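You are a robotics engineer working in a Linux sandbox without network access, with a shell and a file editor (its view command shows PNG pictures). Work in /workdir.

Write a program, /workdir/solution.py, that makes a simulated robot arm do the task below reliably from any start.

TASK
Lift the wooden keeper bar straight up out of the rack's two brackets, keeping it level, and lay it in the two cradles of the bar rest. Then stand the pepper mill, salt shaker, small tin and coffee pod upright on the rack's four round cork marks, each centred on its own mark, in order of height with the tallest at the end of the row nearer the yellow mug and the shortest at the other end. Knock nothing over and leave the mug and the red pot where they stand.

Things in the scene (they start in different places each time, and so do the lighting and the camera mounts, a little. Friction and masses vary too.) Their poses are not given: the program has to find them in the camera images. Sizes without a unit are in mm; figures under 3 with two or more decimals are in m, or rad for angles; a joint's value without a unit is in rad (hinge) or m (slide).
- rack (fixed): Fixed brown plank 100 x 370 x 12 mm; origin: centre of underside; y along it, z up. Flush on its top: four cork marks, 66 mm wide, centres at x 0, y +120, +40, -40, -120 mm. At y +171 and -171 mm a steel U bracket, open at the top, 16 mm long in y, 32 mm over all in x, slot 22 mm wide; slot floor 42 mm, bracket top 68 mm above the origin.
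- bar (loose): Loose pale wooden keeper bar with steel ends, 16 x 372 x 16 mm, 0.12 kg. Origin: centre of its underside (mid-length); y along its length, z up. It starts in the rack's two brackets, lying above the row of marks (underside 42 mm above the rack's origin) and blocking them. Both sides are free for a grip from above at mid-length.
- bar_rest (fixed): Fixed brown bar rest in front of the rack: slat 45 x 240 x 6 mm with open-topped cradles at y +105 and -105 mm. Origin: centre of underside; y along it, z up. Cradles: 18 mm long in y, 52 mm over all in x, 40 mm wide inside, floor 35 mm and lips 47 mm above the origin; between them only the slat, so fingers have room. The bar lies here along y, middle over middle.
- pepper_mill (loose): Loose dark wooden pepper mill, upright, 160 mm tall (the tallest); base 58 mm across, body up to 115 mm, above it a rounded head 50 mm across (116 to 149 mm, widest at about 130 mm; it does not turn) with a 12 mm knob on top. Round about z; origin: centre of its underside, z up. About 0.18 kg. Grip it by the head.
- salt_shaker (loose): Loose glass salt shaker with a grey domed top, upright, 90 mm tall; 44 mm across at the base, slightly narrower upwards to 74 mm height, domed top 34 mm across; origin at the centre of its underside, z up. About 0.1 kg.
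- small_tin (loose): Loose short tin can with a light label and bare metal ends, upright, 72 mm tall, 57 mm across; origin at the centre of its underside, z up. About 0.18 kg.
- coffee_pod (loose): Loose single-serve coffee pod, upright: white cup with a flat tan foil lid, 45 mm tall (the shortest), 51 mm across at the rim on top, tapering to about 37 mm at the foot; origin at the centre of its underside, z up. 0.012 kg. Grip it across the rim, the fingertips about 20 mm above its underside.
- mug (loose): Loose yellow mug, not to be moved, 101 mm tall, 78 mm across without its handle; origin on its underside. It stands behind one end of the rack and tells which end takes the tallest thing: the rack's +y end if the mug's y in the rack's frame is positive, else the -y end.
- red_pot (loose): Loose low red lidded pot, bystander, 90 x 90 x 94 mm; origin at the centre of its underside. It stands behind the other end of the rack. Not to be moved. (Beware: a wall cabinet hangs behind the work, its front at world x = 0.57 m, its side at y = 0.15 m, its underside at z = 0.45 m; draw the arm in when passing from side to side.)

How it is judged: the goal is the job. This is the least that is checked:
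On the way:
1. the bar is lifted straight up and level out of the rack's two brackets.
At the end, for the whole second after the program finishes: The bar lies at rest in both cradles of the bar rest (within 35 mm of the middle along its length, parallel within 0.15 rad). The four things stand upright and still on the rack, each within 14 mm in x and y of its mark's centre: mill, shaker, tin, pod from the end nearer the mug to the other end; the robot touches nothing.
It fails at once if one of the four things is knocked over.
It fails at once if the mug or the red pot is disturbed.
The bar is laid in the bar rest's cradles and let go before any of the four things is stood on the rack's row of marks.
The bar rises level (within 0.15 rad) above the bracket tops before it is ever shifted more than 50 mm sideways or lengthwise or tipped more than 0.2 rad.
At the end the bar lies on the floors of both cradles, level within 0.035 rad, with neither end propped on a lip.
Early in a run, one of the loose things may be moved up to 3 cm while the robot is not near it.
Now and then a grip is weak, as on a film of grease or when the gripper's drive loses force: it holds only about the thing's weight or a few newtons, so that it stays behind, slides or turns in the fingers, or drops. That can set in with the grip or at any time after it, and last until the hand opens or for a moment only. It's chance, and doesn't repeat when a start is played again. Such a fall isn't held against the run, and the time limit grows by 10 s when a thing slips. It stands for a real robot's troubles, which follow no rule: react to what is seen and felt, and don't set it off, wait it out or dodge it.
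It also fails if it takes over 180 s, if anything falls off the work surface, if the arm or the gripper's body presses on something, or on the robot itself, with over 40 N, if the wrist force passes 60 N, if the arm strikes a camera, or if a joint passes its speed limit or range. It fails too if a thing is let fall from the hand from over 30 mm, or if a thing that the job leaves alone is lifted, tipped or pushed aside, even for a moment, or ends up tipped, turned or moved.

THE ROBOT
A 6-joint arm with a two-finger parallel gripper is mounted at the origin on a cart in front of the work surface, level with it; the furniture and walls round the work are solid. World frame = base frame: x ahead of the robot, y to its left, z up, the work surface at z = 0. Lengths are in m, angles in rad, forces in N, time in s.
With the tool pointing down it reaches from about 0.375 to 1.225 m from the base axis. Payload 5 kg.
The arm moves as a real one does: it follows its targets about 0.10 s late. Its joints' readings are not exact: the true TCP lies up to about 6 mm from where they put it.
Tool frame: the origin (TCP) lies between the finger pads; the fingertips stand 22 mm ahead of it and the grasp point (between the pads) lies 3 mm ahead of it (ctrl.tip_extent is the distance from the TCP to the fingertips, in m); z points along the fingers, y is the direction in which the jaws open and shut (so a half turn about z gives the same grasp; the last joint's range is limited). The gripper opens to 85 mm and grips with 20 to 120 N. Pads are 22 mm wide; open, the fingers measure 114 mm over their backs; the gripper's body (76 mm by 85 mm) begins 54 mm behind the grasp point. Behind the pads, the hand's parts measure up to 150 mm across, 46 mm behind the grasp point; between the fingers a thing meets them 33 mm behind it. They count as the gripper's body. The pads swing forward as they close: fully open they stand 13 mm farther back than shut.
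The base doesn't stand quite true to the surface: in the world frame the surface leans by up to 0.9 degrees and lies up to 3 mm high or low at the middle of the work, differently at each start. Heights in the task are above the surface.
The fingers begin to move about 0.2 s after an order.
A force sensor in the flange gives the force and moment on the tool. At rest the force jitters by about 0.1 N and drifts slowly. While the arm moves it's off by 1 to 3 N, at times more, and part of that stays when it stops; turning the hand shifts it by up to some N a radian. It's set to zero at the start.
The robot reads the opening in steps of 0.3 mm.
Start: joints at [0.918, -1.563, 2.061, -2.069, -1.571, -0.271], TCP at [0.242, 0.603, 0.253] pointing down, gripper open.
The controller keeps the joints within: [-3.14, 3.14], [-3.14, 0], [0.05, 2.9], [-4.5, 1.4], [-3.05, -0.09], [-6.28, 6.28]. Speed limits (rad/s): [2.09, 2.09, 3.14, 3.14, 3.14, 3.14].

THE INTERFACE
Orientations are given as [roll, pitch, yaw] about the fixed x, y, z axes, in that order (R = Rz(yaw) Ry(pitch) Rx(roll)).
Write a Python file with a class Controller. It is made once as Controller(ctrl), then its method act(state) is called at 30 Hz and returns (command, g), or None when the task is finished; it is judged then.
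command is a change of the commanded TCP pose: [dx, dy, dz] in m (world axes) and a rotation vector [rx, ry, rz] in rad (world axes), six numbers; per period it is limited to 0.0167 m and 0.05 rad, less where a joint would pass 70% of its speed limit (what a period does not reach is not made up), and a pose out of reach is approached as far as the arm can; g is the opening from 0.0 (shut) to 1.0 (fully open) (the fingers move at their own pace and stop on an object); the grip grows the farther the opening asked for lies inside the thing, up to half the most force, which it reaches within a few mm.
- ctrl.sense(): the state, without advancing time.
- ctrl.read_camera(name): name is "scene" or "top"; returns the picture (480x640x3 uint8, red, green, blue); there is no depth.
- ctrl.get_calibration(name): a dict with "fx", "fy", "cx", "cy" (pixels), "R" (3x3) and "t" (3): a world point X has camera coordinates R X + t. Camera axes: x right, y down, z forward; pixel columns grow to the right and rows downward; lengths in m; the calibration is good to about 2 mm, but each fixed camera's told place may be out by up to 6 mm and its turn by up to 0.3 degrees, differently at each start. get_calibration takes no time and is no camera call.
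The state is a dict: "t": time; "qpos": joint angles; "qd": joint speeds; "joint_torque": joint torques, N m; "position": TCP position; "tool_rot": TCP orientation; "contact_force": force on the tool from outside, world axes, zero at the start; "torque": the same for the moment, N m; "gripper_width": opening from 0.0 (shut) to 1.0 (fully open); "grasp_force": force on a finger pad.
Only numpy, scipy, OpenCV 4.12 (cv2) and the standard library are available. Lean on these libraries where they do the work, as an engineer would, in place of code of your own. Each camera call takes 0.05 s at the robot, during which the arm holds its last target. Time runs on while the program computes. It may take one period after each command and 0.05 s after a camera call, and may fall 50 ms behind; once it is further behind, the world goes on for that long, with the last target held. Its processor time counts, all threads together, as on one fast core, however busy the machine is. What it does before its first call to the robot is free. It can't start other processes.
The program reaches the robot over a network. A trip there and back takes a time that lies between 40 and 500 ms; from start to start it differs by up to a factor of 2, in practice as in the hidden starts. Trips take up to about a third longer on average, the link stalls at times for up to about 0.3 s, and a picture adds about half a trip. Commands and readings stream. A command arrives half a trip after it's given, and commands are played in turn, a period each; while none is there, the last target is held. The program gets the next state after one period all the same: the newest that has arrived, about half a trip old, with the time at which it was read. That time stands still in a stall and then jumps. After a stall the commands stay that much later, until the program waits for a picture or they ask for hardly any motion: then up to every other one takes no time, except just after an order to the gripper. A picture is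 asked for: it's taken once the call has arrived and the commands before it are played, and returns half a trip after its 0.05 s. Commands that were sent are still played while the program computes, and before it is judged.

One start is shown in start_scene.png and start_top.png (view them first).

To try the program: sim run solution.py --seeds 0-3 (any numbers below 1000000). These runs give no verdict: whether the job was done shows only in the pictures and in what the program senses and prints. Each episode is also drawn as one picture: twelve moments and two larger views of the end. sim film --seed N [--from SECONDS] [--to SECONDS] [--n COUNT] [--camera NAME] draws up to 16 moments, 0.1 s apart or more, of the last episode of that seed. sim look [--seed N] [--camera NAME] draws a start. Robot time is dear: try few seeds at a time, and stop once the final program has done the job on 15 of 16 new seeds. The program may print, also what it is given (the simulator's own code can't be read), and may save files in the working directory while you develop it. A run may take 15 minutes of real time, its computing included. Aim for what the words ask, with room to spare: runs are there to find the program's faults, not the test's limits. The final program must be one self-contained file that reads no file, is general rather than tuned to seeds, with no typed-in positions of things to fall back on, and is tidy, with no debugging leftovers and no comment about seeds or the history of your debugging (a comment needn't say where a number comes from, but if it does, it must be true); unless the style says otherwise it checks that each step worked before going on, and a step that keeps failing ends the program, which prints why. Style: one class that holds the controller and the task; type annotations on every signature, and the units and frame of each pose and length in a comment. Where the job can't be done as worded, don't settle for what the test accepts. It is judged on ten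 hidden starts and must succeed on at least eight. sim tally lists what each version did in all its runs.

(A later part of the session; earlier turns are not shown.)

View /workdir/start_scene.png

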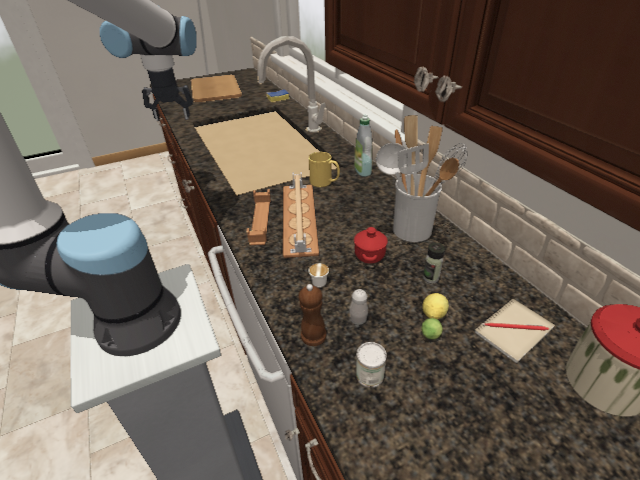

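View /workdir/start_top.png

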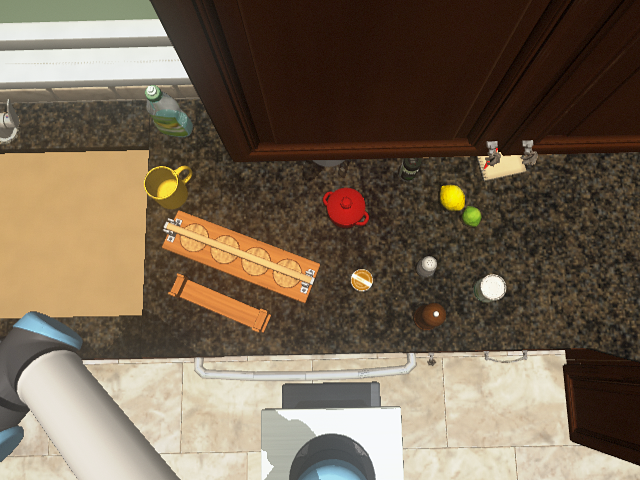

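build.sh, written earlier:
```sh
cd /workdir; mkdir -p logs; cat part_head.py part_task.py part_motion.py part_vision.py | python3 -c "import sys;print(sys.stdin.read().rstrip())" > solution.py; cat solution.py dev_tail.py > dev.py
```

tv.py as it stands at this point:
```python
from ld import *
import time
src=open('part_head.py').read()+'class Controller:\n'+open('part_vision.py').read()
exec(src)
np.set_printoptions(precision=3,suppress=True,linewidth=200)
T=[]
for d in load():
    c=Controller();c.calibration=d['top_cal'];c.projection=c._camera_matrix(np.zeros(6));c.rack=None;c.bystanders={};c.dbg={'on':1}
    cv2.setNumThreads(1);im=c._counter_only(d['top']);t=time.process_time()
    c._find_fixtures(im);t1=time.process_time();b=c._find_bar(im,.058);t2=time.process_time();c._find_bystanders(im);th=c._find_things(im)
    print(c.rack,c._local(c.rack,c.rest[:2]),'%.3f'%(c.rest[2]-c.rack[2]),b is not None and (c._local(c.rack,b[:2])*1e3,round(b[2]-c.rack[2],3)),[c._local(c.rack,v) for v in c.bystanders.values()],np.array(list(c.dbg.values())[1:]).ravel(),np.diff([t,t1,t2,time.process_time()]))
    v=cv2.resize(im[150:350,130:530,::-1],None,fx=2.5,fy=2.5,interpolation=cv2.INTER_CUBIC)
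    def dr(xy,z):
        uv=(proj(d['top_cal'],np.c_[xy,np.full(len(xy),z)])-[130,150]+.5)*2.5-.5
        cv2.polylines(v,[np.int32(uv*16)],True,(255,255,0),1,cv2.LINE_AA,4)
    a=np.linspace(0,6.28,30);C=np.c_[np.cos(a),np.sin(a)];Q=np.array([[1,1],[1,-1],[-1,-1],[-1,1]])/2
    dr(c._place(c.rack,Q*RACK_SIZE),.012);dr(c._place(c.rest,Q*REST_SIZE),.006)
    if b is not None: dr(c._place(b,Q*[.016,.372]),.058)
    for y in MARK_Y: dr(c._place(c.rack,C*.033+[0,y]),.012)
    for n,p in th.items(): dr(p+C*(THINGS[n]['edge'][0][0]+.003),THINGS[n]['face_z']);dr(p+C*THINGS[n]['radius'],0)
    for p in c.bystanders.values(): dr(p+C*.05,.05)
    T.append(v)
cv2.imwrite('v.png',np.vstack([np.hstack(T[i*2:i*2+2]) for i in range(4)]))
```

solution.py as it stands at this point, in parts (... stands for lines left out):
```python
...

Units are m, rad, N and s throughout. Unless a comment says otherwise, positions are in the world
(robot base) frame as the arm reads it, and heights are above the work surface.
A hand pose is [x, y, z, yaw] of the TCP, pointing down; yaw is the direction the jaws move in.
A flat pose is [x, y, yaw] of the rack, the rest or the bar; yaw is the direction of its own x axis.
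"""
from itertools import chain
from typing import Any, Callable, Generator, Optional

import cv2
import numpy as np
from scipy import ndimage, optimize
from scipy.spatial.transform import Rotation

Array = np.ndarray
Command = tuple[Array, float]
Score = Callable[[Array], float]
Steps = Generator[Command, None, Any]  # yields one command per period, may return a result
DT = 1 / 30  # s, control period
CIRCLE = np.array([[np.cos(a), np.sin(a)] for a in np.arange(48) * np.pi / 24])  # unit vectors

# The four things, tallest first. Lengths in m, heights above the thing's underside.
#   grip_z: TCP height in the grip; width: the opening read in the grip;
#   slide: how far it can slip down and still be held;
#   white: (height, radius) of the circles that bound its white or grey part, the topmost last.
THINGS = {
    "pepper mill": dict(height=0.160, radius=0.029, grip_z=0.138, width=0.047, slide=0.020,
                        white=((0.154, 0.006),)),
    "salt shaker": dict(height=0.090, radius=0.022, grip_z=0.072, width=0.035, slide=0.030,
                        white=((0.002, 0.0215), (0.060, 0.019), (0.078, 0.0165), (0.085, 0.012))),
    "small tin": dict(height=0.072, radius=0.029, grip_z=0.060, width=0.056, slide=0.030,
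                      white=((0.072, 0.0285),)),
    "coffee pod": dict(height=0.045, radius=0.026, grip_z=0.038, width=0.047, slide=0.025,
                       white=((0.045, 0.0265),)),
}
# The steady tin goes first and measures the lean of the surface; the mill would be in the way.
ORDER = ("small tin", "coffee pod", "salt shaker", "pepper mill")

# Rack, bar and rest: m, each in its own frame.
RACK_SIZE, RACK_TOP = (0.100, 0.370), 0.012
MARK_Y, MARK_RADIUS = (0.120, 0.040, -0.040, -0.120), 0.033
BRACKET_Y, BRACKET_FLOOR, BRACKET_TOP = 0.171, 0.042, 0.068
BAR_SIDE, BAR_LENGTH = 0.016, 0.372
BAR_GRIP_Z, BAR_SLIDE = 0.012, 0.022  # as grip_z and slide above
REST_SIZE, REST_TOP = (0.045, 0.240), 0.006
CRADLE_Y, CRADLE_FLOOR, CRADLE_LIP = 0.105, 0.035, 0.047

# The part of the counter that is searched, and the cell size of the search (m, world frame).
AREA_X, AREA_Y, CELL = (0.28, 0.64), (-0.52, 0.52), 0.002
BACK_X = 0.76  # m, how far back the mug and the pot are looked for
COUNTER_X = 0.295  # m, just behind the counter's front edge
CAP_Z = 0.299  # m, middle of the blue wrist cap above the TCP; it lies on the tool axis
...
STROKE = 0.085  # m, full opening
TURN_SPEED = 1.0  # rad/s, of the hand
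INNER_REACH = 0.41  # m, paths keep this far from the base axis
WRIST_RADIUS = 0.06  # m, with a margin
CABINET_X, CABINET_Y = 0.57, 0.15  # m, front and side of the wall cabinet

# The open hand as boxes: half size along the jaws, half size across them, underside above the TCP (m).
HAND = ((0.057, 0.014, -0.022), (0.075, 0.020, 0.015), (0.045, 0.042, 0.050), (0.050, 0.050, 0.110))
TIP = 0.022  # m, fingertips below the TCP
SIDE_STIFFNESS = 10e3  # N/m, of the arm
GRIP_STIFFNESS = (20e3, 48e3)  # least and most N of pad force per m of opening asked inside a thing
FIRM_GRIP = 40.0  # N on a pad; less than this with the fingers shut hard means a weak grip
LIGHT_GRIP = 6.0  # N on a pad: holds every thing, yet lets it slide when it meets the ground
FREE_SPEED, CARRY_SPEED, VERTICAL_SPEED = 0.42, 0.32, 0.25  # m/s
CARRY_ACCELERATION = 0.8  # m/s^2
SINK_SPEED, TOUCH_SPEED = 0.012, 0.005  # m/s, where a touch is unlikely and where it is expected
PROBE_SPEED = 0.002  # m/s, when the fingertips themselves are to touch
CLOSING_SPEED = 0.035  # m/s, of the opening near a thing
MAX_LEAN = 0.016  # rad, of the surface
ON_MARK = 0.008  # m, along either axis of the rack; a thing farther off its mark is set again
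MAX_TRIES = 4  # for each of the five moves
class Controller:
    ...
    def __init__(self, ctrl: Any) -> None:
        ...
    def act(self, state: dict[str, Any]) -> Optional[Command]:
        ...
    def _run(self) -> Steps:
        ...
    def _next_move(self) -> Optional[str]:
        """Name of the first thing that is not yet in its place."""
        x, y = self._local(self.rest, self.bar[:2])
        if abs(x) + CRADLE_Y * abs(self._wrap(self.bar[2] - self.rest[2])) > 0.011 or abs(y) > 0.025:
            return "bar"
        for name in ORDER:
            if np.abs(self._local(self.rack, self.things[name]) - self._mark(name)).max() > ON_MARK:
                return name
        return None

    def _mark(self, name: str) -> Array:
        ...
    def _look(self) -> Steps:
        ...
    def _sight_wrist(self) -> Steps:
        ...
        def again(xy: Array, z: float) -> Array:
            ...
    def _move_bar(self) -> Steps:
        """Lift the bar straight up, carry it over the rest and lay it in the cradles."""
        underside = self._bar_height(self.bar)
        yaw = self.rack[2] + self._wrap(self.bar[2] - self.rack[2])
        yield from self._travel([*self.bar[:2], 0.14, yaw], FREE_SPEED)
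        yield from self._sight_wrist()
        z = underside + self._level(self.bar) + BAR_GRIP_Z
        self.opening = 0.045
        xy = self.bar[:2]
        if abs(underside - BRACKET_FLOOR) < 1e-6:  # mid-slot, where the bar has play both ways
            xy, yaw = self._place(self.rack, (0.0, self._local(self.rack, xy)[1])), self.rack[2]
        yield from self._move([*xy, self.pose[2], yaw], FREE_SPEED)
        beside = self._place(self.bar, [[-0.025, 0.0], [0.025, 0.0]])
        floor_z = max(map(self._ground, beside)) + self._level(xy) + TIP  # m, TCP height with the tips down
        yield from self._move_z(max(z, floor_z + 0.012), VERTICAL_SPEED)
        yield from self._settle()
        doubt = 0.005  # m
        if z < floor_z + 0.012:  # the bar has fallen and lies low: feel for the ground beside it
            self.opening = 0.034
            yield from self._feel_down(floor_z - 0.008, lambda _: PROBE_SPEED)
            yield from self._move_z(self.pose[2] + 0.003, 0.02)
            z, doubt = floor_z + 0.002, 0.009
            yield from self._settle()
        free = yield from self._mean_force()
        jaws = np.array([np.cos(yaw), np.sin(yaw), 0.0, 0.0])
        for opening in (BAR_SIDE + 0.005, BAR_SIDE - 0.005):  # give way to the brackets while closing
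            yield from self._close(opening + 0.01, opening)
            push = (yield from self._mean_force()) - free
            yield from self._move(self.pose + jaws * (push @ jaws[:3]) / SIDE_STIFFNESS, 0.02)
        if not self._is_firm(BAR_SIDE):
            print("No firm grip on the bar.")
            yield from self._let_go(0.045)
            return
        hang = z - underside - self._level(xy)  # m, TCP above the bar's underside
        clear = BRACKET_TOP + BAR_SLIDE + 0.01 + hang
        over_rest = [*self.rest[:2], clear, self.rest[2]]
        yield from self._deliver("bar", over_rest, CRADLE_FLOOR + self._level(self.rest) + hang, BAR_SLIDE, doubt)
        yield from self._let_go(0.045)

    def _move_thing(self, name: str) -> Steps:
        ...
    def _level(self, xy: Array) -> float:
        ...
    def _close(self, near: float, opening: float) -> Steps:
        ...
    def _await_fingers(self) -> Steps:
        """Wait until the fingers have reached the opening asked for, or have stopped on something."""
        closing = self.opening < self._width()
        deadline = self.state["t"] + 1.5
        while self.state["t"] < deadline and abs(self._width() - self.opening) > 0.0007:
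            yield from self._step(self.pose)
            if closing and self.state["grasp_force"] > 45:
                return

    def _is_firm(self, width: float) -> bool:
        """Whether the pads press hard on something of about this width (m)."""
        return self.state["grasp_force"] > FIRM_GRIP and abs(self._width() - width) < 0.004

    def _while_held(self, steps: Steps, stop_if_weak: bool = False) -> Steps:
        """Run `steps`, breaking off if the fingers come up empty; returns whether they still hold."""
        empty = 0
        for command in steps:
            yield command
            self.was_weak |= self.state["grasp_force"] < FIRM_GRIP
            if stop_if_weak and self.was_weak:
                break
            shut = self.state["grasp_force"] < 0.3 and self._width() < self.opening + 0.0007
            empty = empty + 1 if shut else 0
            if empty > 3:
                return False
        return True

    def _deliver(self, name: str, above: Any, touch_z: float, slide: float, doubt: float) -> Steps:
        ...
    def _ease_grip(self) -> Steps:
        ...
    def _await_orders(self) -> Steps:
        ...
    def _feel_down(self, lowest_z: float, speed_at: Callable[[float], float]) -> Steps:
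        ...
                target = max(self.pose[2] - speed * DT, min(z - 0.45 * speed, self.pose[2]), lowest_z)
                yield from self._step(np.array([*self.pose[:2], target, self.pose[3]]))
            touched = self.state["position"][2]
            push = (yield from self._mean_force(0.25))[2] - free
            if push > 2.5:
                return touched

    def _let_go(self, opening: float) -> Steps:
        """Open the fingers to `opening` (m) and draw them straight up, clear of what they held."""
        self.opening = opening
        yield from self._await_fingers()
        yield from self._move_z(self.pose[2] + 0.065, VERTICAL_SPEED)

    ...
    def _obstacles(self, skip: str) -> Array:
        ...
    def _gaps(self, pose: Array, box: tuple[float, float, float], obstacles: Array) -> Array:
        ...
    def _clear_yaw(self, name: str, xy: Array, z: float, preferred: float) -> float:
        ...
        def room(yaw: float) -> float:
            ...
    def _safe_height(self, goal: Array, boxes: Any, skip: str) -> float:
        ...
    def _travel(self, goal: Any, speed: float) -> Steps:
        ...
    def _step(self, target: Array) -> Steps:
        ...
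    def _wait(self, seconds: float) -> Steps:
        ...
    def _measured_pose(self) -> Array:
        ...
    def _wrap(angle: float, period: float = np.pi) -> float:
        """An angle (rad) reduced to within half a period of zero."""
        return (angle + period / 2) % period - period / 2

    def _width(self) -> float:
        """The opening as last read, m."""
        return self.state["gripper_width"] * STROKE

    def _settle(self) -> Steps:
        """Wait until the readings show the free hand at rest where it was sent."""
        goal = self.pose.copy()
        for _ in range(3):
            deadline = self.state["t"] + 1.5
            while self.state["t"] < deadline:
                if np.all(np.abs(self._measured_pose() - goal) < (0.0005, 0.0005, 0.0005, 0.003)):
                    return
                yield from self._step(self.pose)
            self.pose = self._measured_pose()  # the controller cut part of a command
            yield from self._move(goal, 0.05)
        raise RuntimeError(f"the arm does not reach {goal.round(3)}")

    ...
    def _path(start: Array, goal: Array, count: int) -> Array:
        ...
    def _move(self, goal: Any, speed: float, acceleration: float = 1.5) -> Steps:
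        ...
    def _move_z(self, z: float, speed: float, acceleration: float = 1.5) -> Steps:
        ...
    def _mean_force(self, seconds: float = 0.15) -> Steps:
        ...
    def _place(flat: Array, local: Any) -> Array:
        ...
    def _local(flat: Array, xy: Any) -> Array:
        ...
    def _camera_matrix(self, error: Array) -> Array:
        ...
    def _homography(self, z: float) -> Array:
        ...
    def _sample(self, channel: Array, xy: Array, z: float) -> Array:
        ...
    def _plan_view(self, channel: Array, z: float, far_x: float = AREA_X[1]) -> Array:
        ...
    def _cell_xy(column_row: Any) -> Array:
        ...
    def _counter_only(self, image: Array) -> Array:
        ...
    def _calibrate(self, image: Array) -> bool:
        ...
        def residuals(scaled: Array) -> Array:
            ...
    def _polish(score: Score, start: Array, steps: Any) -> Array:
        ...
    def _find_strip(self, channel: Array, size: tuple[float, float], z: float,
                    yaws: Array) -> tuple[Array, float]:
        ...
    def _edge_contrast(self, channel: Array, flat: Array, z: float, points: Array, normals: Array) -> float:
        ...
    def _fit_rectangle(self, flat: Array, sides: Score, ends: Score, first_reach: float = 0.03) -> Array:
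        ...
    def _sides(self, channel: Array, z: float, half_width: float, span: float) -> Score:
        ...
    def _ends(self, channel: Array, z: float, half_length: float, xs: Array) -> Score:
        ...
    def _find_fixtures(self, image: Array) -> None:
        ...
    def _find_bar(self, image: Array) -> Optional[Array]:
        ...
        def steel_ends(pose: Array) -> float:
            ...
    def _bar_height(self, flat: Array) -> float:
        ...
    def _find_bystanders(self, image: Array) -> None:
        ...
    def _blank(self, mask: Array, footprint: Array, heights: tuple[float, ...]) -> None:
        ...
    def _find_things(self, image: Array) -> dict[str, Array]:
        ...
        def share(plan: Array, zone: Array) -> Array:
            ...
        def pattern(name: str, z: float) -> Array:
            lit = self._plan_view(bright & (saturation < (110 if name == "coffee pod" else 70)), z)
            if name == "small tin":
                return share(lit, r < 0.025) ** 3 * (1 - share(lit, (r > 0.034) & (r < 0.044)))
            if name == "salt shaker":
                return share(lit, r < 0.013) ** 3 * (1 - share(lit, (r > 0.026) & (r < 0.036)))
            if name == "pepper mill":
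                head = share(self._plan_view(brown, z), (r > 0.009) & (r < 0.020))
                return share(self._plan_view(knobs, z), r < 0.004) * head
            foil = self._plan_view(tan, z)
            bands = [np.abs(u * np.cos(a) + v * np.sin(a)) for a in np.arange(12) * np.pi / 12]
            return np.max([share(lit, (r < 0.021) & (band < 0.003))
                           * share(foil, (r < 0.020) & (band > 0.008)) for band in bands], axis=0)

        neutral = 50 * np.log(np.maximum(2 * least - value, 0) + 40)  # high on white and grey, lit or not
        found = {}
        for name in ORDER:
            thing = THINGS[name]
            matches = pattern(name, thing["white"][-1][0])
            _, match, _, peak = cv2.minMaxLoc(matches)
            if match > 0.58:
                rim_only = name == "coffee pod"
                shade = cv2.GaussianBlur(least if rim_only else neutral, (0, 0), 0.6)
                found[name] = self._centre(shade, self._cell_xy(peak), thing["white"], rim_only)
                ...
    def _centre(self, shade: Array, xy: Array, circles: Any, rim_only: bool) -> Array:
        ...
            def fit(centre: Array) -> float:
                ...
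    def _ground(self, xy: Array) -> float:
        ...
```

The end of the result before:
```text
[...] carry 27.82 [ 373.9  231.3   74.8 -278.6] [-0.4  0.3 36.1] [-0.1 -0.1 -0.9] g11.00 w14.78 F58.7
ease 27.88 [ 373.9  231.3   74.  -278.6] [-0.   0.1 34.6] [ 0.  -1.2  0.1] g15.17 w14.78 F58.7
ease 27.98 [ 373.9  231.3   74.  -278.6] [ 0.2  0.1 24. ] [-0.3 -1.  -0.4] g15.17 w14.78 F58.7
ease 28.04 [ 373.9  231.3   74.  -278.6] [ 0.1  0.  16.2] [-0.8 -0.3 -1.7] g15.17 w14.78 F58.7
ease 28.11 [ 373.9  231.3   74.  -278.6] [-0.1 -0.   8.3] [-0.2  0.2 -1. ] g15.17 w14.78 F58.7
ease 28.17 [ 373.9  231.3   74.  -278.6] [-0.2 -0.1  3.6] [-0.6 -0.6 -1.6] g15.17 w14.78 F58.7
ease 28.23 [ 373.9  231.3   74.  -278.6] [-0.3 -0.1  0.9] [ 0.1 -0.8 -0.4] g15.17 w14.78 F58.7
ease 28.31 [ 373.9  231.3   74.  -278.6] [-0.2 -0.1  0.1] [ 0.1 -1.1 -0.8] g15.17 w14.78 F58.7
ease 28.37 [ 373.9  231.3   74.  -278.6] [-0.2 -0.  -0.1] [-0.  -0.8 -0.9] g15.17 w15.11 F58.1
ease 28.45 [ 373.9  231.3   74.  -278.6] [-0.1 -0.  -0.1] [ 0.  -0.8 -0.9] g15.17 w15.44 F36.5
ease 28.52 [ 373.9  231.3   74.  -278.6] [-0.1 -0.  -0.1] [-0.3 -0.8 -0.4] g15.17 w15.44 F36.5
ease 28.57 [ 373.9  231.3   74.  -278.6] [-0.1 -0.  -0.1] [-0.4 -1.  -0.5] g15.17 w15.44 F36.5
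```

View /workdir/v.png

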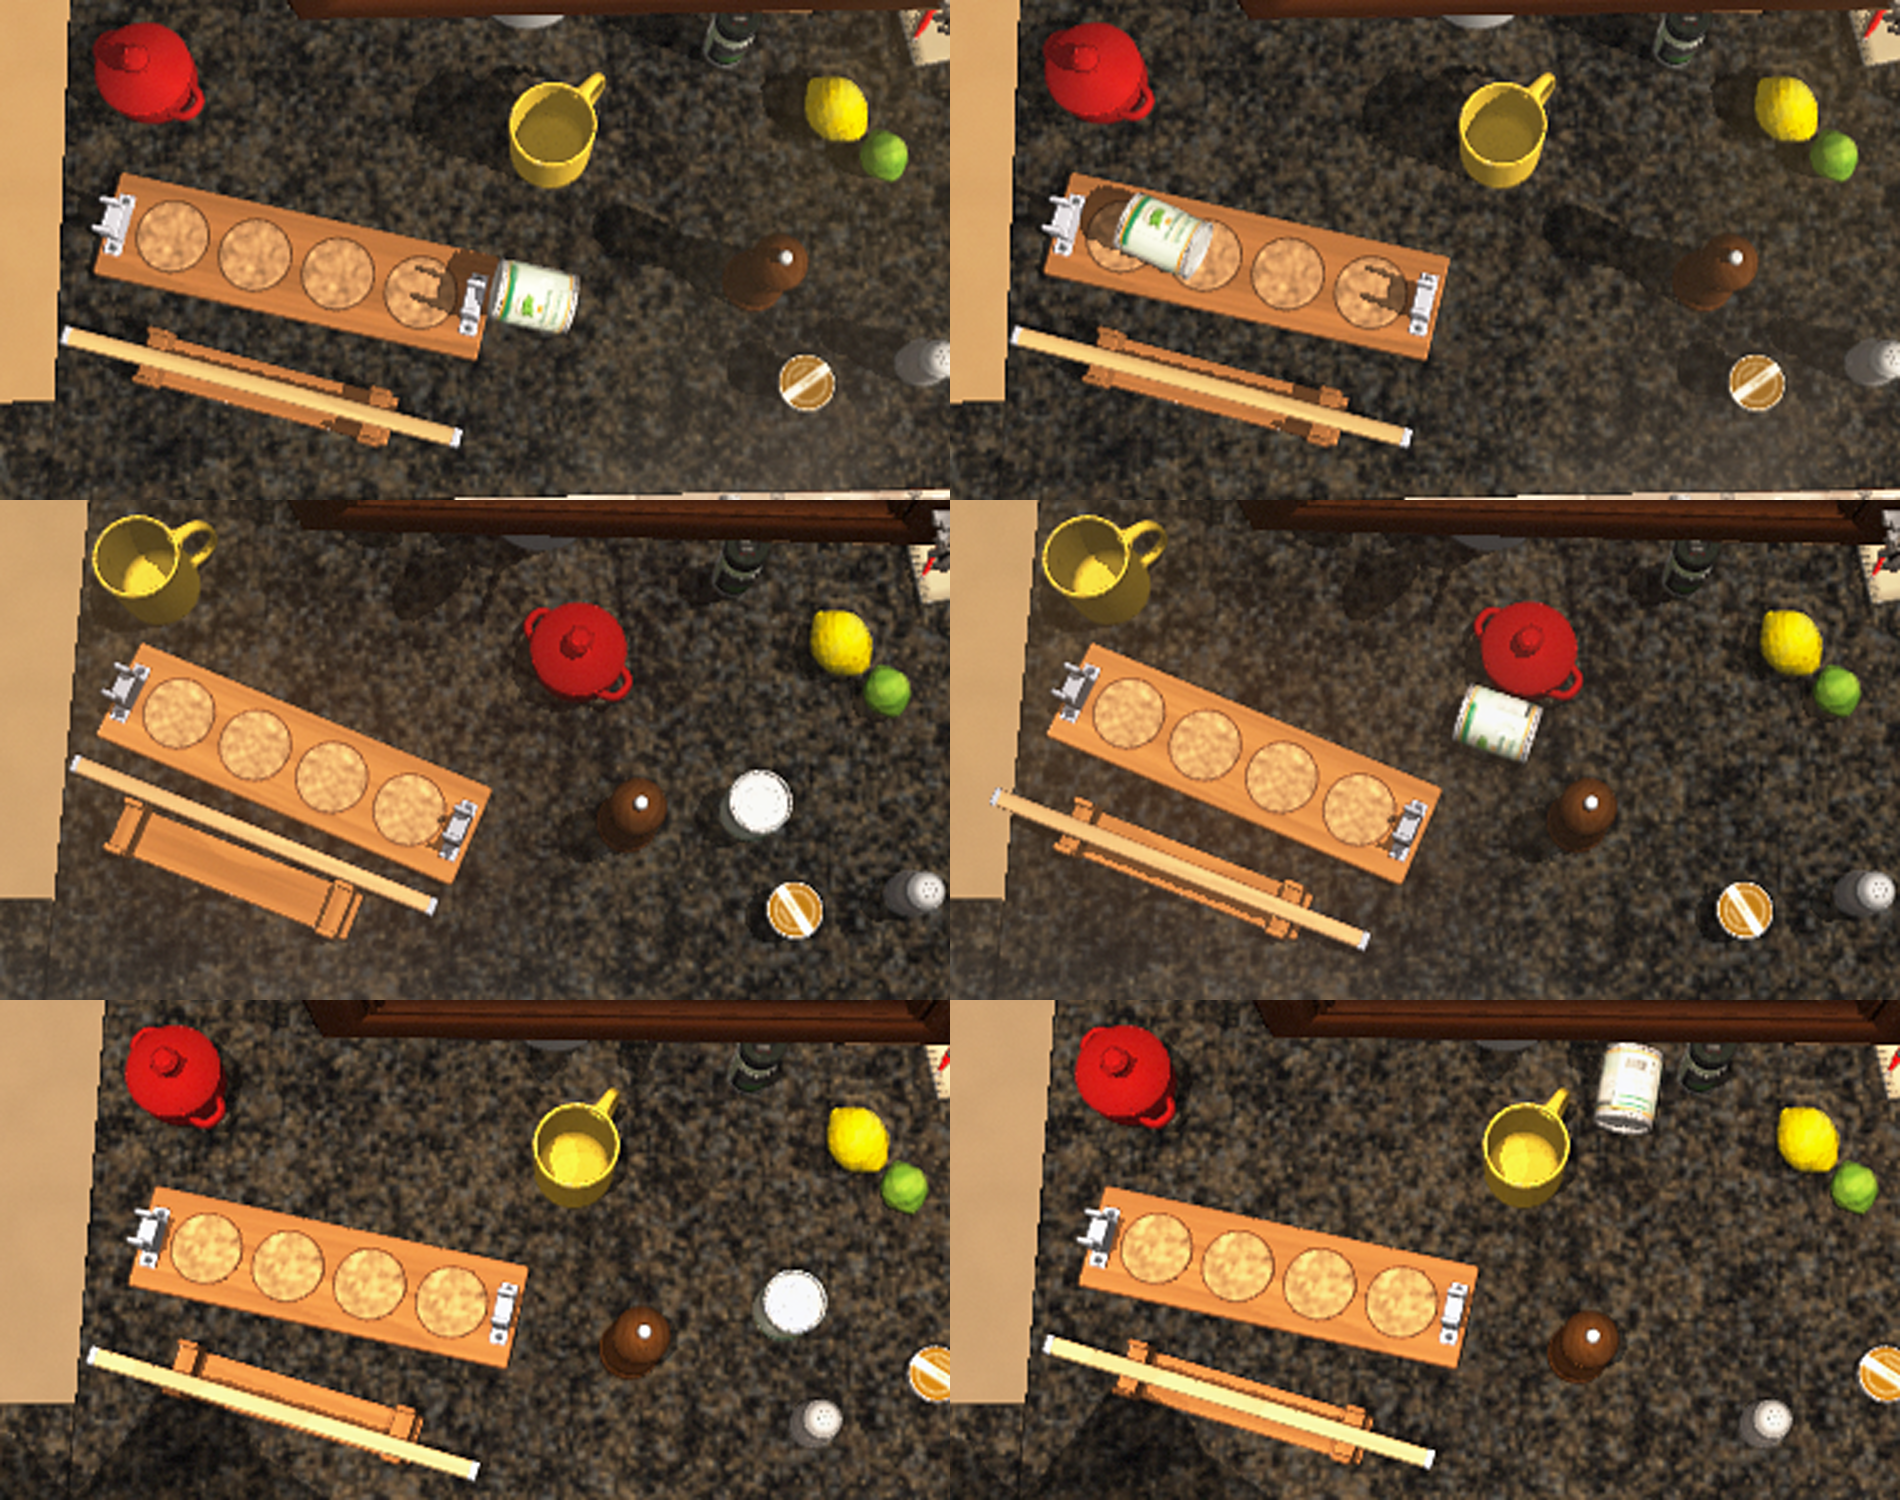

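```bash
cd /workdir; awk '$1=="-" && $2>24.3&&$2<26.5&&NR%2==0' logs/224004_2541.log; echo; awk '$1=="-" && $2>22.3&&$2<28&&NR%6==0' logs/224005_2540.log
```

```text
- 24.38 [ 362.7  236.6   47.  -279.3] [-0.1 -0.  -0. ] [0.1 0.1 0.3] g45.00 w45.00 F0.0
- 24.41 [ 362.7  236.6   47.  -279.3] [-0. -0. -0.] [-0.3 -0.   0.2] g29.75 w45.00 F0.0
- 24.52 [ 362.7  236.6   47.  -279.3] [-0. -0. -0.] [-0.4  0.4  0.2] g27.25 w45.00 F0.0
- 24.53 [ 362.7  236.6   47.  -279.3] [-0. -0. -0.] [-0.4 -0.1  0.5] g24.75 w45.00 F0.0
- 24.62 [ 362.7  236.6   47.  -279.3] [ 0. -0. -0.] [-0.2 -0.1  0.6] g22.25 w45.00 F0.0
- 24.70 [ 362.7  236.6   47.  -279.3] [-0. -0.  0.] [-0.2  0.2  0.5] g21.00 w45.00 F0.0
- 24.78 [ 362.7  236.6   47.  -279.3] [ 0. -0.  0.] [-0.2  0.3  0.7] g21.00 w45.00 F0.0
- 24.84 [ 362.7  236.6   47.  -279.3] [ 0. -0.  0.] [-0.4  0.1  0.2] g21.00 w43.68 F0.0
- 24.92 [ 362.7  236.6   47.  -279.3] [ 0. -0.  0.] [-0.1  0.3  0.3] g21.00 w33.17 F0.0
- 24.98 [ 362.7  236.6   47.  -279.3] [ 0. -0. -0.] [-0.2  0.1  0.6] g21.00 w26.60 F0.0
- 25.05 [ 362.7  236.6   47.  -279.3] [ 0. -0. -0.] [-0.1  0.1  0.6] g21.00 w23.98 F0.0
- 25.10 [ 362.7  236.6   47.  -279.3] [-0.  0. -0.] [-0.4  0.1  0.4] g21.00 w22.33 F0.0
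- 25.18 [ 362.7  236.6   47.  -279.3] [ 0. -0.  0.] [-0.1  0.   0.5] g21.00 w21.02 F0.0
- 25.25 [ 362.7  236.6   47.  -279.3] [ 0. -0.  0.] [-0.5  0.1  0.4] g21.00 w21.02 F0.0
- 25.30 [ 362.7  236.7   47.  -279.3] [ 0. -0. -0.] [-0.6  0.   0.5] g21.00 w21.02 F0.0
- 25.38 [ 362.7  236.7   47.  -279.3] [ 0. -0.  0.] [-0.4  0.3  0.4] g18.50 w21.02 F0.0
- 25.42 [ 362.7  236.7   47.  -279.3] [ 0. -0. -0.] [-0.6 -0.   0.5] g16.00 w21.02 F0.0
- 25.48 [ 362.7  236.7   47.  -279.3] [ 0. -0. -0.] [-0.6  0.1  0.5] g13.50 w21.02 F0.0
- 25.57 [ 362.7  236.7   47.  -279.3] [ 0. -0.  0.] [-0.5  0.2  0.5] g11.00 w21.02 F0.0
- 25.65 [ 362.7  236.7   47.  -279.3] [ 0. -0.  0.] [-0.4  0.5  0.6] g11.00 w21.02 F0.0
- 25.70 [ 362.7  236.7   47.  -279.3] [ 0. -0.  0.] [-0.3  0.2  0.6] g11.00 w21.02 F0.0
- 25.77 [ 362.7  236.7   47.  -279.3] [ 0. -0.  0.] [-0.5  0.2  0.5] g11.00 w21.02 F0.0
- 25.82 [ 362.7  236.7   47.  -279.3] [0. 0. 0.] [-0.   0.3  0.5] g11.00 w18.72 F0.0
- 25.90 [ 362.7  236.7   47.  -279.3] [ 0.8 -0.1  0.4] [ 9.4 -3.3 -1.7] g11.00 w16.09 F4.7
- 25.95 [ 362.7  236.7   47.  -279.3] [ 1.  -0.1  0.5] [ 7.9 -3.   0.7] g11.00 w15.11 F58.8
- 26.05 [ 362.7  236.7   47.  -279.3] [ 1.  -0.1  0.5] [ 8.2 -3.2 -0.1] g11.00 w15.11 F58.4
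- 26.11 [ 363.1  236.5   47.  -279.3] [0.6 0.1 0.5] [ 8.2 -3.2 -0.1] g11.00 w15.11 F58.4

- 22.33 [ 435.7  257.1   31.9 -354.2] [-0.   0.   0.6] [ 0.4 -0.1 -0. ] g34.00 w34.16 F0.0
- 22.55 [ 435.7  257.1   31.5 -354.2] [ 0.  -0.   0.6] [ 0.5 -0.4  0.1] g34.00 w34.16 F0.0
- 22.77 [ 435.7  257.1   31.4 -354.2] [0.1 0.  0.4] [-6.7 -2.2 17.2] g34.00 w34.16 F8.4
- 22.96 [ 435.7  257.1   33.2 -354.2] [ 0.1  0.  -1.5] [-9.9 -4.1 24.5] g34.00 w34.16 F12.0
- 23.17 [ 435.7  257.1   34.4 -354.2] [-0.   0.  -2.1] [ 0.2 -0.   0.5] g34.00 w34.16 F0.0
- 23.33 [ 435.7  257.1   34.4 -354.2] [ 0.   0.  -0.2] [0.3 0.1 0.1] g34.00 w34.16 F0.0
- 23.54 [ 435.7  257.1   34.4 -354.2] [ 0. -0. -0.] [0.2 0.1 0.1] g27.25 w34.16 F0.0
- 23.75 [ 435.7  257.1   34.4 -354.2] [ 0. -0. -0.] [ 0.3 -0.   0. ] g21.00 w34.16 F0.0
- 23.96 [ 435.7  257.1   34.4 -354.2] [ 0. -0.  0.] [0.2 0.3 0.3] g21.00 w26.28 F0.0
- 24.13 [ 435.7  257.1   34.4 -354.2] [ 0. -0. -0.] [0.3 0.1 0.1] g21.00 w21.02 F0.0
- 24.32 [ 435.7  257.1   34.4 -354.2] [ 0. -0. -0.] [ 0.3  0.3 -0.1] g16.00 w21.02 F0.0
- 24.54 [ 435.7  257.1   34.4 -354.2] [ 0. -0. -0.] [0.3 0.4 0. ] g11.00 w21.02 F0.0
- 24.76 [ 435.7  257.1   34.4 -354.2] [ 0. -0.  0.] [ 0.4 -0.1 -0.1] g11.00 w16.09 F0.0
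- 24.96 [ 435.7  257.1   34.4 -354.2] [0.3 0.  0.2] [-0.4 -0.5  5.7] g11.00 w13.80 F58.6
```

```bash
cd /workdir; python3 - <<'E'
s=open('part_motion.py').read()
s=s.replace('''    def _settle(self) -> Steps:
        """Wait until the readings show the free hand at rest where it was sent."""''','''    def _settle(self, tolerance: float = 0.0005) -> Steps:
        """Wait until the readings show the hand within `tolerance` (m) of where it was sent."""''').replace("< (0.0005, 0.0005, 0.0005, 0.003)","< np.multiply(tolerance, (1, 1, 1, 6))").replace('self.state["t"] + 1.5','self.state["t"] + 2.0')
open('part_motion.py','w').write(s)
s=open('part_task.py').read()
a=s.index('    def _while_held');b=s.index('    def _let_go')
s=s[:a]+'''    def _is_empty(self) -> bool:
        """Whether the fingers have reached the opening asked for without meeting anything."""
        return self.state["grasp_force"] < NO_GRIP and self._width() < self.opening + 0.0007

    def _while_held(self, steps: Iterator[Command], stop_if_weak: bool = False) -> Steps:
        """Run `steps`, breaking off if the fingers come up empty; returns whether they still hold."""
        for command in steps:
            yield command
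            self.was_weak |= self.state["grasp_force"] < FIRM_GRIP
            if self._is_empty():
                return False
            if stop_if_weak and self.was_weak:
                break
        return True

    def _deliver(self, name: str, above: Any, touch_z: float, slide: float, doubt: float) -> Steps:
        """Lift the load, carry it to the hand pose `above` and lower it until it is felt to stand.

        It should stand at TCP height touch_z +- doubt (m), or up to `slide` (m) higher if it has
        slipped. Returns the TCP height (m) at which it did, or None if the grip was in any doubt.
        """
        start, width, self.was_weak = self.pose.copy(), self._width(), False
        yield from self._move_z(start[2] + 0.005, VERTICAL_SPEED, 0.5)
        yield from self._settle(0.0015)
        if not self._is_firm(width):
            print(f"The grip on the {name} gave way at lift-off.")
            return None
        yield from self._while_held(self._move_z(above[2], VERTICAL_SPEED, CARRY_ACCELERATION), stop_if_weak=True)
        if self.was_weak:
            print(f"The grip on the {name} weakened; putting it back.")
            above, touch_z, doubt = self.pose.copy(), start[2], 0.002
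        onward = chain(self._move(above, CARRY_SPEED, CARRY_ACCELERATION), self._settle(0.002),
                       self._move_z(min(touch_z + slide + doubt, above[2]), VERTICAL_SPEED, CARRY_ACCELERATION),
                       self._settle(0.002))
        if not (yield from self._while_held(onward)):
            print(f"The {name} slipped out of the fingers.")
            return None
        may_have_slid = self.was_weak or abs(self._width() - width) > 0.0012
        slow_z = np.inf if may_have_slid else touch_z + doubt + 0.003  # m
        yield from self._ease_grip()
        touched = yield from self._feel_down(touch_z - doubt, slow_z, TOUCH_SPEED, holding=True)
        return None if may_have_slid else touched

    def _ease_grip(self) -> Steps:
        """Lighten the grip, so that the stiff arm cannot press the load hard on the ground."""
        force = self.state["grasp_force"]
        self.opening = self._width() + (force - 20.0) * 1e-5  # the fingers spring back about 1 mm in all
        step, stiffness = 0.0, GRIP_STIFFNESS[1]
        for _ in range(5):
            yield from self._await_grip_change()
            drop, force = force - self.state["grasp_force"], self.state["grasp_force"]
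            if step > 0 and drop > 2:
                stiffness = np.clip(drop / step, *GRIP_STIFFNESS)
            step = max(force - LIGHT_GRIP, 0.0) / stiffness
            self.opening += step
            if force < LIGHT_GRIP + 8:
                return

    def _await_grip_change(self) -> Steps:
        """Wait until the pad force has answered the last order to the gripper, or clearly will not."""
        force, until = self.state["grasp_force"], self.state["t"] + 1.5
        while self.state["t"] < until:
            yield from self._step(self.pose)
            if abs(self.state["grasp_force"] - force) > 2:
                until = min(until, self.state["t"] + 0.2)

    def _feel_down(self, lowest_z: float, slow_z: float, slow_speed: float, holding: bool) -> Steps:
        """Sink until the ground pushes back and return that TCP height (m), or None at lowest_z (m).

        Below the TCP height slow_z (m) it sinks at slow_speed (m/s). If `holding`, the grip is kept light.
        """
        free = (yield from self._mean_force())[2]
        regrips = 3 if holding else 0
        while self.state["position"][2] > lowest_z + 0.0008:
            z = self.state["position"][2]
            if self.state["contact_force"][2] - free > 3.0:
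                if (yield from self._mean_force(0.25))[2] - free > 2.5:
                    return z
            elif regrips and not NO_GRIP < self.state["grasp_force"] < LIGHT_GRIP + 10:
                regrips -= 1  # the load is gone, or a weak drive has come back
                self.opening -= 0.003
                yield from self._await_grip_change()
                if self._is_empty():
                    return None
                yield from self._ease_grip()
            else:  # never lead the readings by much, so that a stalled link stops the descent
                speed = slow_speed if self.pose[2] < slow_z else SINK_SPEED
                target = max(self.pose[2] - speed * DT, min(z - 0.45 * speed, self.pose[2]), lowest_z)
                yield from self._step(np.array([*self.pose[:2], target, self.pose[3]]))
        return None

'''+s[b:]
s=s.replace("self._feel_down(floor_z - 0.008, lambda _: PROBE_SPEED)","self._feel_down(floor_z - 0.008, np.inf, PROBE_SPEED, holding=False)")
s=s.replace("> 0.011 or abs(y)","> 0.014 or abs(y)")
s=s.replace("clear = BRACKET_TOP + BAR_SLIDE + 0.01 + hang","clear = BRACKET_TOP + BAR_SLIDE + hang")
open('part_task.py','w').write(s)
s=open('part_head.py').read()
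s=s.replace("Generator, Optional","Generator, Iterator, Optional").replace("FIRM_GRIP = 40","NO_GRIP = 0.2  # N on a pad\nFIRM_GRIP = 40")
s=s.replace("BAR_GRIP_Z, BAR_SLIDE = 0.012, 0.022  # as grip_z and slide above","BAR_GRIP_Z, BAR_SLIDE = 0.012, 0.036  # as grip_z and slide above; covers a bar fallen on the lips")
s=s.replace("width=0.047, slide=0.020","width=0.046, slide=0.025").replace("width=0.056, slide=0.030","width=0.056, slide=0.032").replace("width=0.047, slide=0.025,\n                       white=((0.045","width=0.047, slide=0.027,\n                       white=((0.045").replace("width=0.035","width=0.034")
open('part_head.py','w').write(s)
s=open('part_vision.py').read()
s=s.replace('''            if match > 0.58:
                rim_only = name == "coffee pod"
''','''            rim_only = name == "coffee pod"
            if match > (0.55 if rim_only else 0.7):
''')
open('part_vision.py','w').write(s)
E
sh build.sh; sed -n 1,330p solution.py
```

```text
"""Move the keeper bar to its rest, then stand four things on the rack in order of height.

Units are m, rad, N and s throughout. Unless a comment says otherwise, positions are in the world
(robot base) frame as the arm reads it, and heights are above the work surface.
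A hand pose is [x, y, z, yaw] of the TCP, pointing down; yaw is the direction the jaws move in.
A flat pose is [x, y, yaw] of the rack, the rest or the bar; yaw is the direction of its own x axis.
"""
from itertools import chain
from typing import Any, Callable, Generator, Iterator, Optional

import cv2
import numpy as np
from scipy import ndimage, optimize
from scipy.spatial.transform import Rotation

Array = np.ndarray
Command = tuple[Array, float]
Score = Callable[[Array], float]
Steps = Generator[Command, None, Any]  # yields one command per period, may return a result

DT = 1 / 30  # s, control period
CIRCLE = np.array([[np.cos(a), np.sin(a)] for a in np.arange(48) * np.pi / 24])  # unit vectors

# The four things, tallest first. Lengths in m, heights above the thing's underside.
#   grip_z: TCP height in the grip; width: the opening read in the grip;
#   slide: how far it can slip down and still be held;
#   white: (height, radius) of the circles that bound its white or grey part, the topmost last.
THINGS = {
    "pepper mill": dict(height=0.160, radius=0.029, grip_z=0.138, width=0.046, slide=0.025,
                        white=((0.154, 0.006),)),
    "salt shaker": dict(height=0.090, radius=0.022, grip_z=0.072, width=0.034, slide=0.030,
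                        white=((0.002, 0.0215), (0.060, 0.019), (0.078, 0.0165), (0.085, 0.012))),
    "small tin": dict(height=0.072, radius=0.029, grip_z=0.060, width=0.056, slide=0.032,
                      white=((0.072, 0.0285),)),
    "coffee pod": dict(height=0.045, radius=0.026, grip_z=0.038, width=0.047, slide=0.027,
                       white=((0.045, 0.0265),)),
}
# The steady tin goes first and measures the lean of the surface; the mill would be in the way.
ORDER = ("small tin", "coffee pod", "salt shaker", "pepper mill")

# Rack, bar and rest: m, each in its own frame.
RACK_SIZE, RACK_TOP = (0.100, 0.370), 0.012
MARK_Y, MARK_RADIUS = (0.120, 0.040, -0.040, -0.120), 0.033
BRACKET_Y, BRACKET_FLOOR, BRACKET_TOP = 0.171, 0.042, 0.068
BAR_SIDE, BAR_LENGTH = 0.016, 0.372
BAR_GRIP_Z, BAR_SLIDE = 0.012, 0.036  # as grip_z and slide above; covers a bar fallen on the lips
REST_SIZE, REST_TOP = (0.045, 0.240), 0.006
CRADLE_Y, CRADLE_FLOOR, CRADLE_LIP = 0.105, 0.035, 0.047

# The part of the counter that is searched, and the cell size of the search (m, world frame).
AREA_X, AREA_Y, CELL = (0.28, 0.64), (-0.52, 0.52), 0.002
BACK_X = 0.76  # m, how far back the mug and the pot are looked for
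COUNTER_X = 0.295  # m, just behind the counter's front edge
CAP_Z = 0.299  # m, middle of the blue wrist cap above the TCP; it lies on the tool axis

# Robot.
STROKE = 0.085  # m, full opening
TURN_SPEED = 1.0  # rad/s, of the hand
INNER_REACH = 0.41  # m, paths keep this far from the base axis
WRIST_RADIUS = 0.06  # m, with a margin
CABINET_X, CABINET_Y = 0.57, 0.15  # m, front and side of the wall cabinet

# The open hand as boxes: half size along the jaws, half size across them, underside above the TCP (m).
HAND = ((0.057, 0.014, -0.022), (0.075, 0.020, 0.015), (0.045, 0.042, 0.050), (0.050, 0.050, 0.110))
TIP = 0.022  # m, fingertips below the TCP
SIDE_STIFFNESS = 10e3  # N/m, of the arm
GRIP_STIFFNESS = (20e3, 48e3)  # least and most N of pad force per m of opening asked inside a thing
NO_GRIP = 0.2  # N on a pad
FIRM_GRIP = 40.0  # N on a pad; less than this with the fingers shut hard means a weak grip
LIGHT_GRIP = 6.0  # N on a pad: holds every thing, yet lets it slide when it meets the ground
FREE_SPEED, CARRY_SPEED, VERTICAL_SPEED = 0.42, 0.32, 0.25  # m/s
CARRY_ACCELERATION = 0.8  # m/s^2
SINK_SPEED, TOUCH_SPEED = 0.012, 0.005  # m/s, where a touch is unlikely and where it is expected
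PROBE_SPEED = 0.002  # m/s, when the fingertips themselves are to touch
CLOSING_SPEED = 0.035  # m/s, of the opening near a thing
MAX_LEAN = 0.016  # rad, of the surface
ON_MARK = 0.008  # m, along either axis of the rack; a thing farther off its mark is set again
MAX_TRIES = 4  # for each of the five moves


class Controller:
    """Looks, does the first move that is still undone, and looks again, until the job is finished."""

    def __init__(self, ctrl: Any) -> None:
        cv2.setNumThreads(1)
        self.ctrl = ctrl
        self.state = ctrl.sense()
        self.calibration = ctrl.get_calibration("top")
        self.projection = self._camera_matrix(np.zeros(6))  # world (m) to pixels
        self.sightings: list[tuple[Array, Array]] = []  # wrist cap: world position (m), pixel
        self.pose = np.zeros(4)  # commanded hand pose
        self.pose = self._measured_pose()
        self.lookout = self.pose.copy()  # hand pose in which the arm hides nothing
        self.opening = STROKE  # m, commanded
        self.rack: Optional[Array] = None  # flat pose
        self.rest: Optional[Array] = None  # flat pose
        self.bar: Optional[Array] = None  # flat pose
        self.things: dict[str, Array] = {}  # world xy (m)
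        self.bystanders: dict[str, Array] = {}  # world xy (m)
        self.leans: list[float] = []  # rise of the surface along world y (m/m), one per thing set down
        self.was_weak = False  # whether the present grip has been felt to weaken
        self.steps = self._run()

    def act(self, state: dict[str, Any]) -> Optional[Command]:
        """The next command, or None once the job is done or given up."""
        self.state = state
        try:
            return next(self.steps, None)
        except RuntimeError as reason:
            print(f"Giving up at {state['t']:.1f} s: {reason}")
            return None

    # ------------------------------------------------------------------ the job

    def _run(self) -> Steps:
        """The whole job; every move is checked in the picture that follows it."""
        tries = dict.fromkeys(("bar", *ORDER), 0)
        while True:
            missing = yield from self._look()
            if missing:  # it may still be rocking
                yield from self._wait(1.5)
                missing = yield from self._look()
            if missing:
                raise RuntimeError(f"the {missing[0]} has toppled or is out of sight")
            name = self._next_move()
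            if name is None:
                print(f"Done at {self.state['t']:.1f} s: the bar is in its rest, the things are on their marks.")
                return
            if tries[name] == MAX_TRIES:
                raise RuntimeError(f"the {name} is still not in its place after {MAX_TRIES} tries")
            tries[name] += 1
            yield from self._move_bar() if name == "bar" else self._move_thing(name)

    def _next_move(self) -> Optional[str]:
        """Name of the first thing that is not yet in its place."""
        x, y = self._local(self.rest, self.bar[:2])
        if abs(x) + CRADLE_Y * abs(self._wrap(self.bar[2] - self.rest[2])) > 0.014 or abs(y) > 0.025:
            return "bar"
        for name in ORDER:
            if np.abs(self._local(self.rack, self.things[name]) - self._mark(name)).max() > ON_MARK:
                return name
        return None

    def _mark(self, name: str) -> Array:
        """Centre (m, rack frame) of the mark that a thing belongs on."""
        mug_end = np.sign(self._local(self.rack, self.bystanders["mug"])[1])
        return np.array([0.0, mug_end * MARK_Y[list(THINGS).index(name)]])

    def _look(self) -> Steps:
        """Take the arm out of the view and find everything; returns the names of what is missing."""
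        self.opening = STROKE
        if self.rack is not None:
            yield from self._travel(self.lookout, FREE_SPEED)
            yield from self._wait(0.1)
        image = self._counter_only(self.ctrl.read_camera("top"))
        if self.rack is None:
            self._find_fixtures(image)
            self._find_bystanders(image)
        self.bar = self._find_bar(image)
        self.things = self._find_things(image)
        return [name for name in ORDER if name not in self.things] + ["bar"] * (self.bar is None)

    def _sight_wrist(self) -> Steps:
        """Check the camera against the arm here, and correct all positions by what is learnt."""
        yield from self._settle()
        before = self.projection
        if not self._calibrate(self.ctrl.read_camera("top")):
            print("The wrist cap was not seen; going on with the camera as it is.")
            return

        def again(xy: Array, z: float) -> Array:
            point = np.linalg.solve(self._homography(z), before @ [*xy, z, 1.0])
            return point[:2] / point[2]

        for flat, z in ((self.rack, RACK_TOP), (self.rest, REST_TOP), (self.bar, BRACKET_FLOOR + BAR_SIDE)):
            ahead = again(self._place(flat, (0.1, 0.0)), z)
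            flat[:2] = again(flat[:2], z)
            flat[2] = np.arctan2(ahead[1] - flat[1], ahead[0] - flat[0])
        self.things = {name: again(xy, THINGS[name]["height"]) for name, xy in self.things.items()}

    def _move_bar(self) -> Steps:
        """Lift the bar straight up, carry it over the rest and lay it in the cradles."""
        underside = self._bar_height(self.bar)
        yaw = self.rack[2] + self._wrap(self.bar[2] - self.rack[2])
        yield from self._travel([*self.bar[:2], 0.14, yaw], FREE_SPEED)
        yield from self._sight_wrist()
        z = underside + self._level(self.bar) + BAR_GRIP_Z
        self.opening = 0.045
        xy = self.bar[:2]
        if abs(underside - BRACKET_FLOOR) < 1e-6:  # mid-slot, where the bar has play both ways
            xy, yaw = self._place(self.rack, (0.0, self._local(self.rack, xy)[1])), self.rack[2]
        yield from self._move([*xy, self.pose[2], yaw], FREE_SPEED)
        beside = self._place(self.bar, [[-0.025, 0.0], [0.025, 0.0]])
        floor_z = max(map(self._ground, beside)) + self._level(xy) + TIP  # m, TCP height with the tips down
        yield from self._move_z(max(z, floor_z + 0.012), VERTICAL_SPEED)
        yield from self._settle()
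        doubt = 0.005  # m
        if z < floor_z + 0.012:  # the bar has fallen and lies low: feel for the ground beside it
            self.opening = 0.034
            yield from self._feel_down(floor_z - 0.008, np.inf, PROBE_SPEED, holding=False)
            yield from self._move_z(self.pose[2] + 0.003, 0.02)
            z, doubt = floor_z + 0.002, 0.009
            yield from self._settle()
        free = yield from self._mean_force()
        jaws = np.array([np.cos(yaw), np.sin(yaw), 0.0, 0.0])
        for opening in (BAR_SIDE + 0.005, BAR_SIDE - 0.005):  # give way to the brackets while closing
            yield from self._close(opening + 0.01, opening)
            push = (yield from self._mean_force()) - free
            yield from self._move(self.pose + jaws * (push @ jaws[:3]) / SIDE_STIFFNESS, 0.02)
        if not self._is_firm(BAR_SIDE):
            print("No firm grip on the bar.")
            yield from self._let_go(0.045)
            return
        hang = z - underside - self._level(xy)  # m, TCP above the bar's underside
        clear = BRACKET_TOP + BAR_SLIDE + hang
        over_rest = [*self.rest[:2], clear, self.rest[2]]
        yield from self._deliver("bar", over_rest, CRADLE_FLOOR + self._level(self.rest) + hang, BAR_SLIDE, doubt)
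        yield from self._let_go(0.045)

    def _move_thing(self, name: str) -> Steps:
        """Pick a thing up from wherever it stands and stand it on its mark."""
        thing = THINGS[name]
        xy = self.things[name]
        z = thing["grip_z"] + self._ground(xy) + self._level(xy)
        yaw = self._clear_yaw(name, xy, z, self.rack[2])
        yield from self._travel([*xy, z - thing["grip_z"] + thing["height"] + 0.045, yaw], FREE_SPEED)
        yield from self._sight_wrist()
        xy = self.things[name]
        yield from self._move([*xy, self.pose[2], yaw], FREE_SPEED)
        yield from self._move_z(z, VERTICAL_SPEED, 1.0)
        yield from self._close(thing["width"] + 0.016, thing["width"] - 0.005)
        if not self._is_firm(thing["width"]):
            print(f"No firm grip on the {name}.")
            yield from self._let_go(STROKE)
            return
        mark = self._place(self.rack, self._mark(name))
        level_z = z - self._ground(xy) + RACK_TOP  # m, TCP height at touchdown if nothing leaned
        touch_z = level_z + self._level(mark) - self._level(xy)
        goal = np.array([*mark, touch_z, self._clear_yaw(name, mark, touch_z, self.rack[2])])
        load = (thing["radius"], thing["radius"], -thing["grip_z"] - thing["slide"])
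        doubt = 0.004 + np.linalg.norm(mark - xy) * MAX_LEAN * (0.3 if self.leans else 1.0)  # m
        goal[2] = max(self._safe_height(goal, (*HAND, load), name), touch_z + thing["slide"] + doubt)
        touched = yield from self._deliver(name, goal, touch_z, thing["slide"], doubt)
        if touched is not None and abs(mark[1] - xy[1]) > 0.15:
            lean = (touched - level_z) / (mark[1] - xy[1])
            if abs(lean) < 1.3 * MAX_LEAN:  # more than that means the thing slid in the fingers
                self.leans.append(lean)
        yield from self._let_go(thing["width"] + 0.026)

    def _level(self, xy: Array) -> float:
        """World z (m) of the surface at world xy (m), as far as it has been felt."""
        return float(np.median(self.leans)) * xy[1] if self.leans else 0.0

    # ------------------------------------------------------------------ gripping and setting down

    def _close(self, near: float, opening: float) -> Steps:
        """Close quickly to the opening `near` (m), then gently to `opening` (m)."""
        for self.opening in np.linspace(near, opening, round((near - opening) / CLOSING_SPEED / DT)):
            yield from self._step(self.pose)
        yield from self._await_fingers()

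    def _await_fingers(self) -> Steps:
        """Wait until the fingers have reached the opening asked for, or have stopped on something."""
        closing = self.opening < self._width()
        deadline = self.state["t"] + 1.5
        while self.state["t"] < deadline and abs(self._width() - self.opening) > 0.0007:
            yield from self._step(self.pose)
            if closing and self.state["grasp_force"] > 45:
                return

    def _is_firm(self, width: float) -> bool:
        """Whether the pads press hard on something of about this width (m)."""
        return self.state["grasp_force"] > FIRM_GRIP and abs(self._width() - width) < 0.004

    def _is_empty(self) -> bool:
        """Whether the fingers have reached the opening asked for without meeting anything."""
        return self.state["grasp_force"] < NO_GRIP and self._width() < self.opening + 0.0007

    def _while_held(self, steps: Iterator[Command], stop_if_weak: bool = False) -> Steps:
        """Run `steps`, breaking off if the fingers come up empty; returns whether they still hold."""
        for command in steps:
            yield command
            self.was_weak |= self.state["grasp_force"] < FIRM_GRIP
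            if self._is_empty():
                return False
            if stop_if_weak and self.was_weak:
                break
        return True

    def _deliver(self, name: str, above: Any, touch_z: float, slide: float, doubt: float) -> Steps:
        """Lift the load, carry it to the hand pose `above` and lower it until it is felt to stand.

        It should stand at TCP height touch_z +- doubt (m), or up to `slide` (m) higher if it has
        slipped. Returns the TCP height (m) at which it did, or None if the grip was in any doubt.
        """
        start, width, self.was_weak = self.pose.copy(), self._width(), False
        yield from self._move_z(start[2] + 0.005, VERTICAL_SPEED, 0.5)
        yield from self._settle(0.0015)
        if not self._is_firm(width):
            print(f"The grip on the {name} gave way at lift-off.")
            return None
        yield from self._while_held(self._move_z(above[2], VERTICAL_SPEED, CARRY_ACCELERATION), stop_if_weak=True)
        if self.was_weak:
            print(f"The grip on the {name} weakened; putting it back.")
            above, touch_z, doubt = self.pose.copy(), start[2], 0.002
        onward = chain(self._move(above, CARRY_SPEED, CARRY_ACCELERATION), self._settle(0.002),
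                       self._move_z(min(touch_z + slide + doubt, above[2]), VERTICAL_SPEED, CARRY_ACCELERATION),
                       self._settle(0.002))
        if not (yield from self._while_held(onward)):
            print(f"The {name} slipped out of the fingers.")
            return None
        may_have_slid = self.was_weak or abs(self._width() - width) > 0.0012
        slow_z = np.inf if may_have_slid else touch_z + doubt + 0.003  # m
        yield from self._ease_grip()
        touched = yield from self._feel_down(touch_z - doubt, slow_z, TOUCH_SPEED, holding=True)
        return None if may_have_slid else touched

    def _ease_grip(self) -> Steps:
        """Lighten the grip, so that the stiff arm cannot press the load hard on the ground."""
        force = self.state["grasp_force"]
        self.opening = self._width() + (force - 20.0) * 1e-5  # the fingers spring back about 1 mm in all
        step, stiffness = 0.0, GRIP_STIFFNESS[1]
        for _ in range(5):
            yield from self._await_grip_change()
            drop, force = force - self.state["grasp_force"], self.state["grasp_force"]
            if step > 0 and drop > 2:
                stiffness = np.clip(drop / step, *GRIP_STIFFNESS)
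            step = max(force - LIGHT_GRIP, 0.0) / stiffness
            self.opening += step
            if force < LIGHT_GRIP + 8:
```

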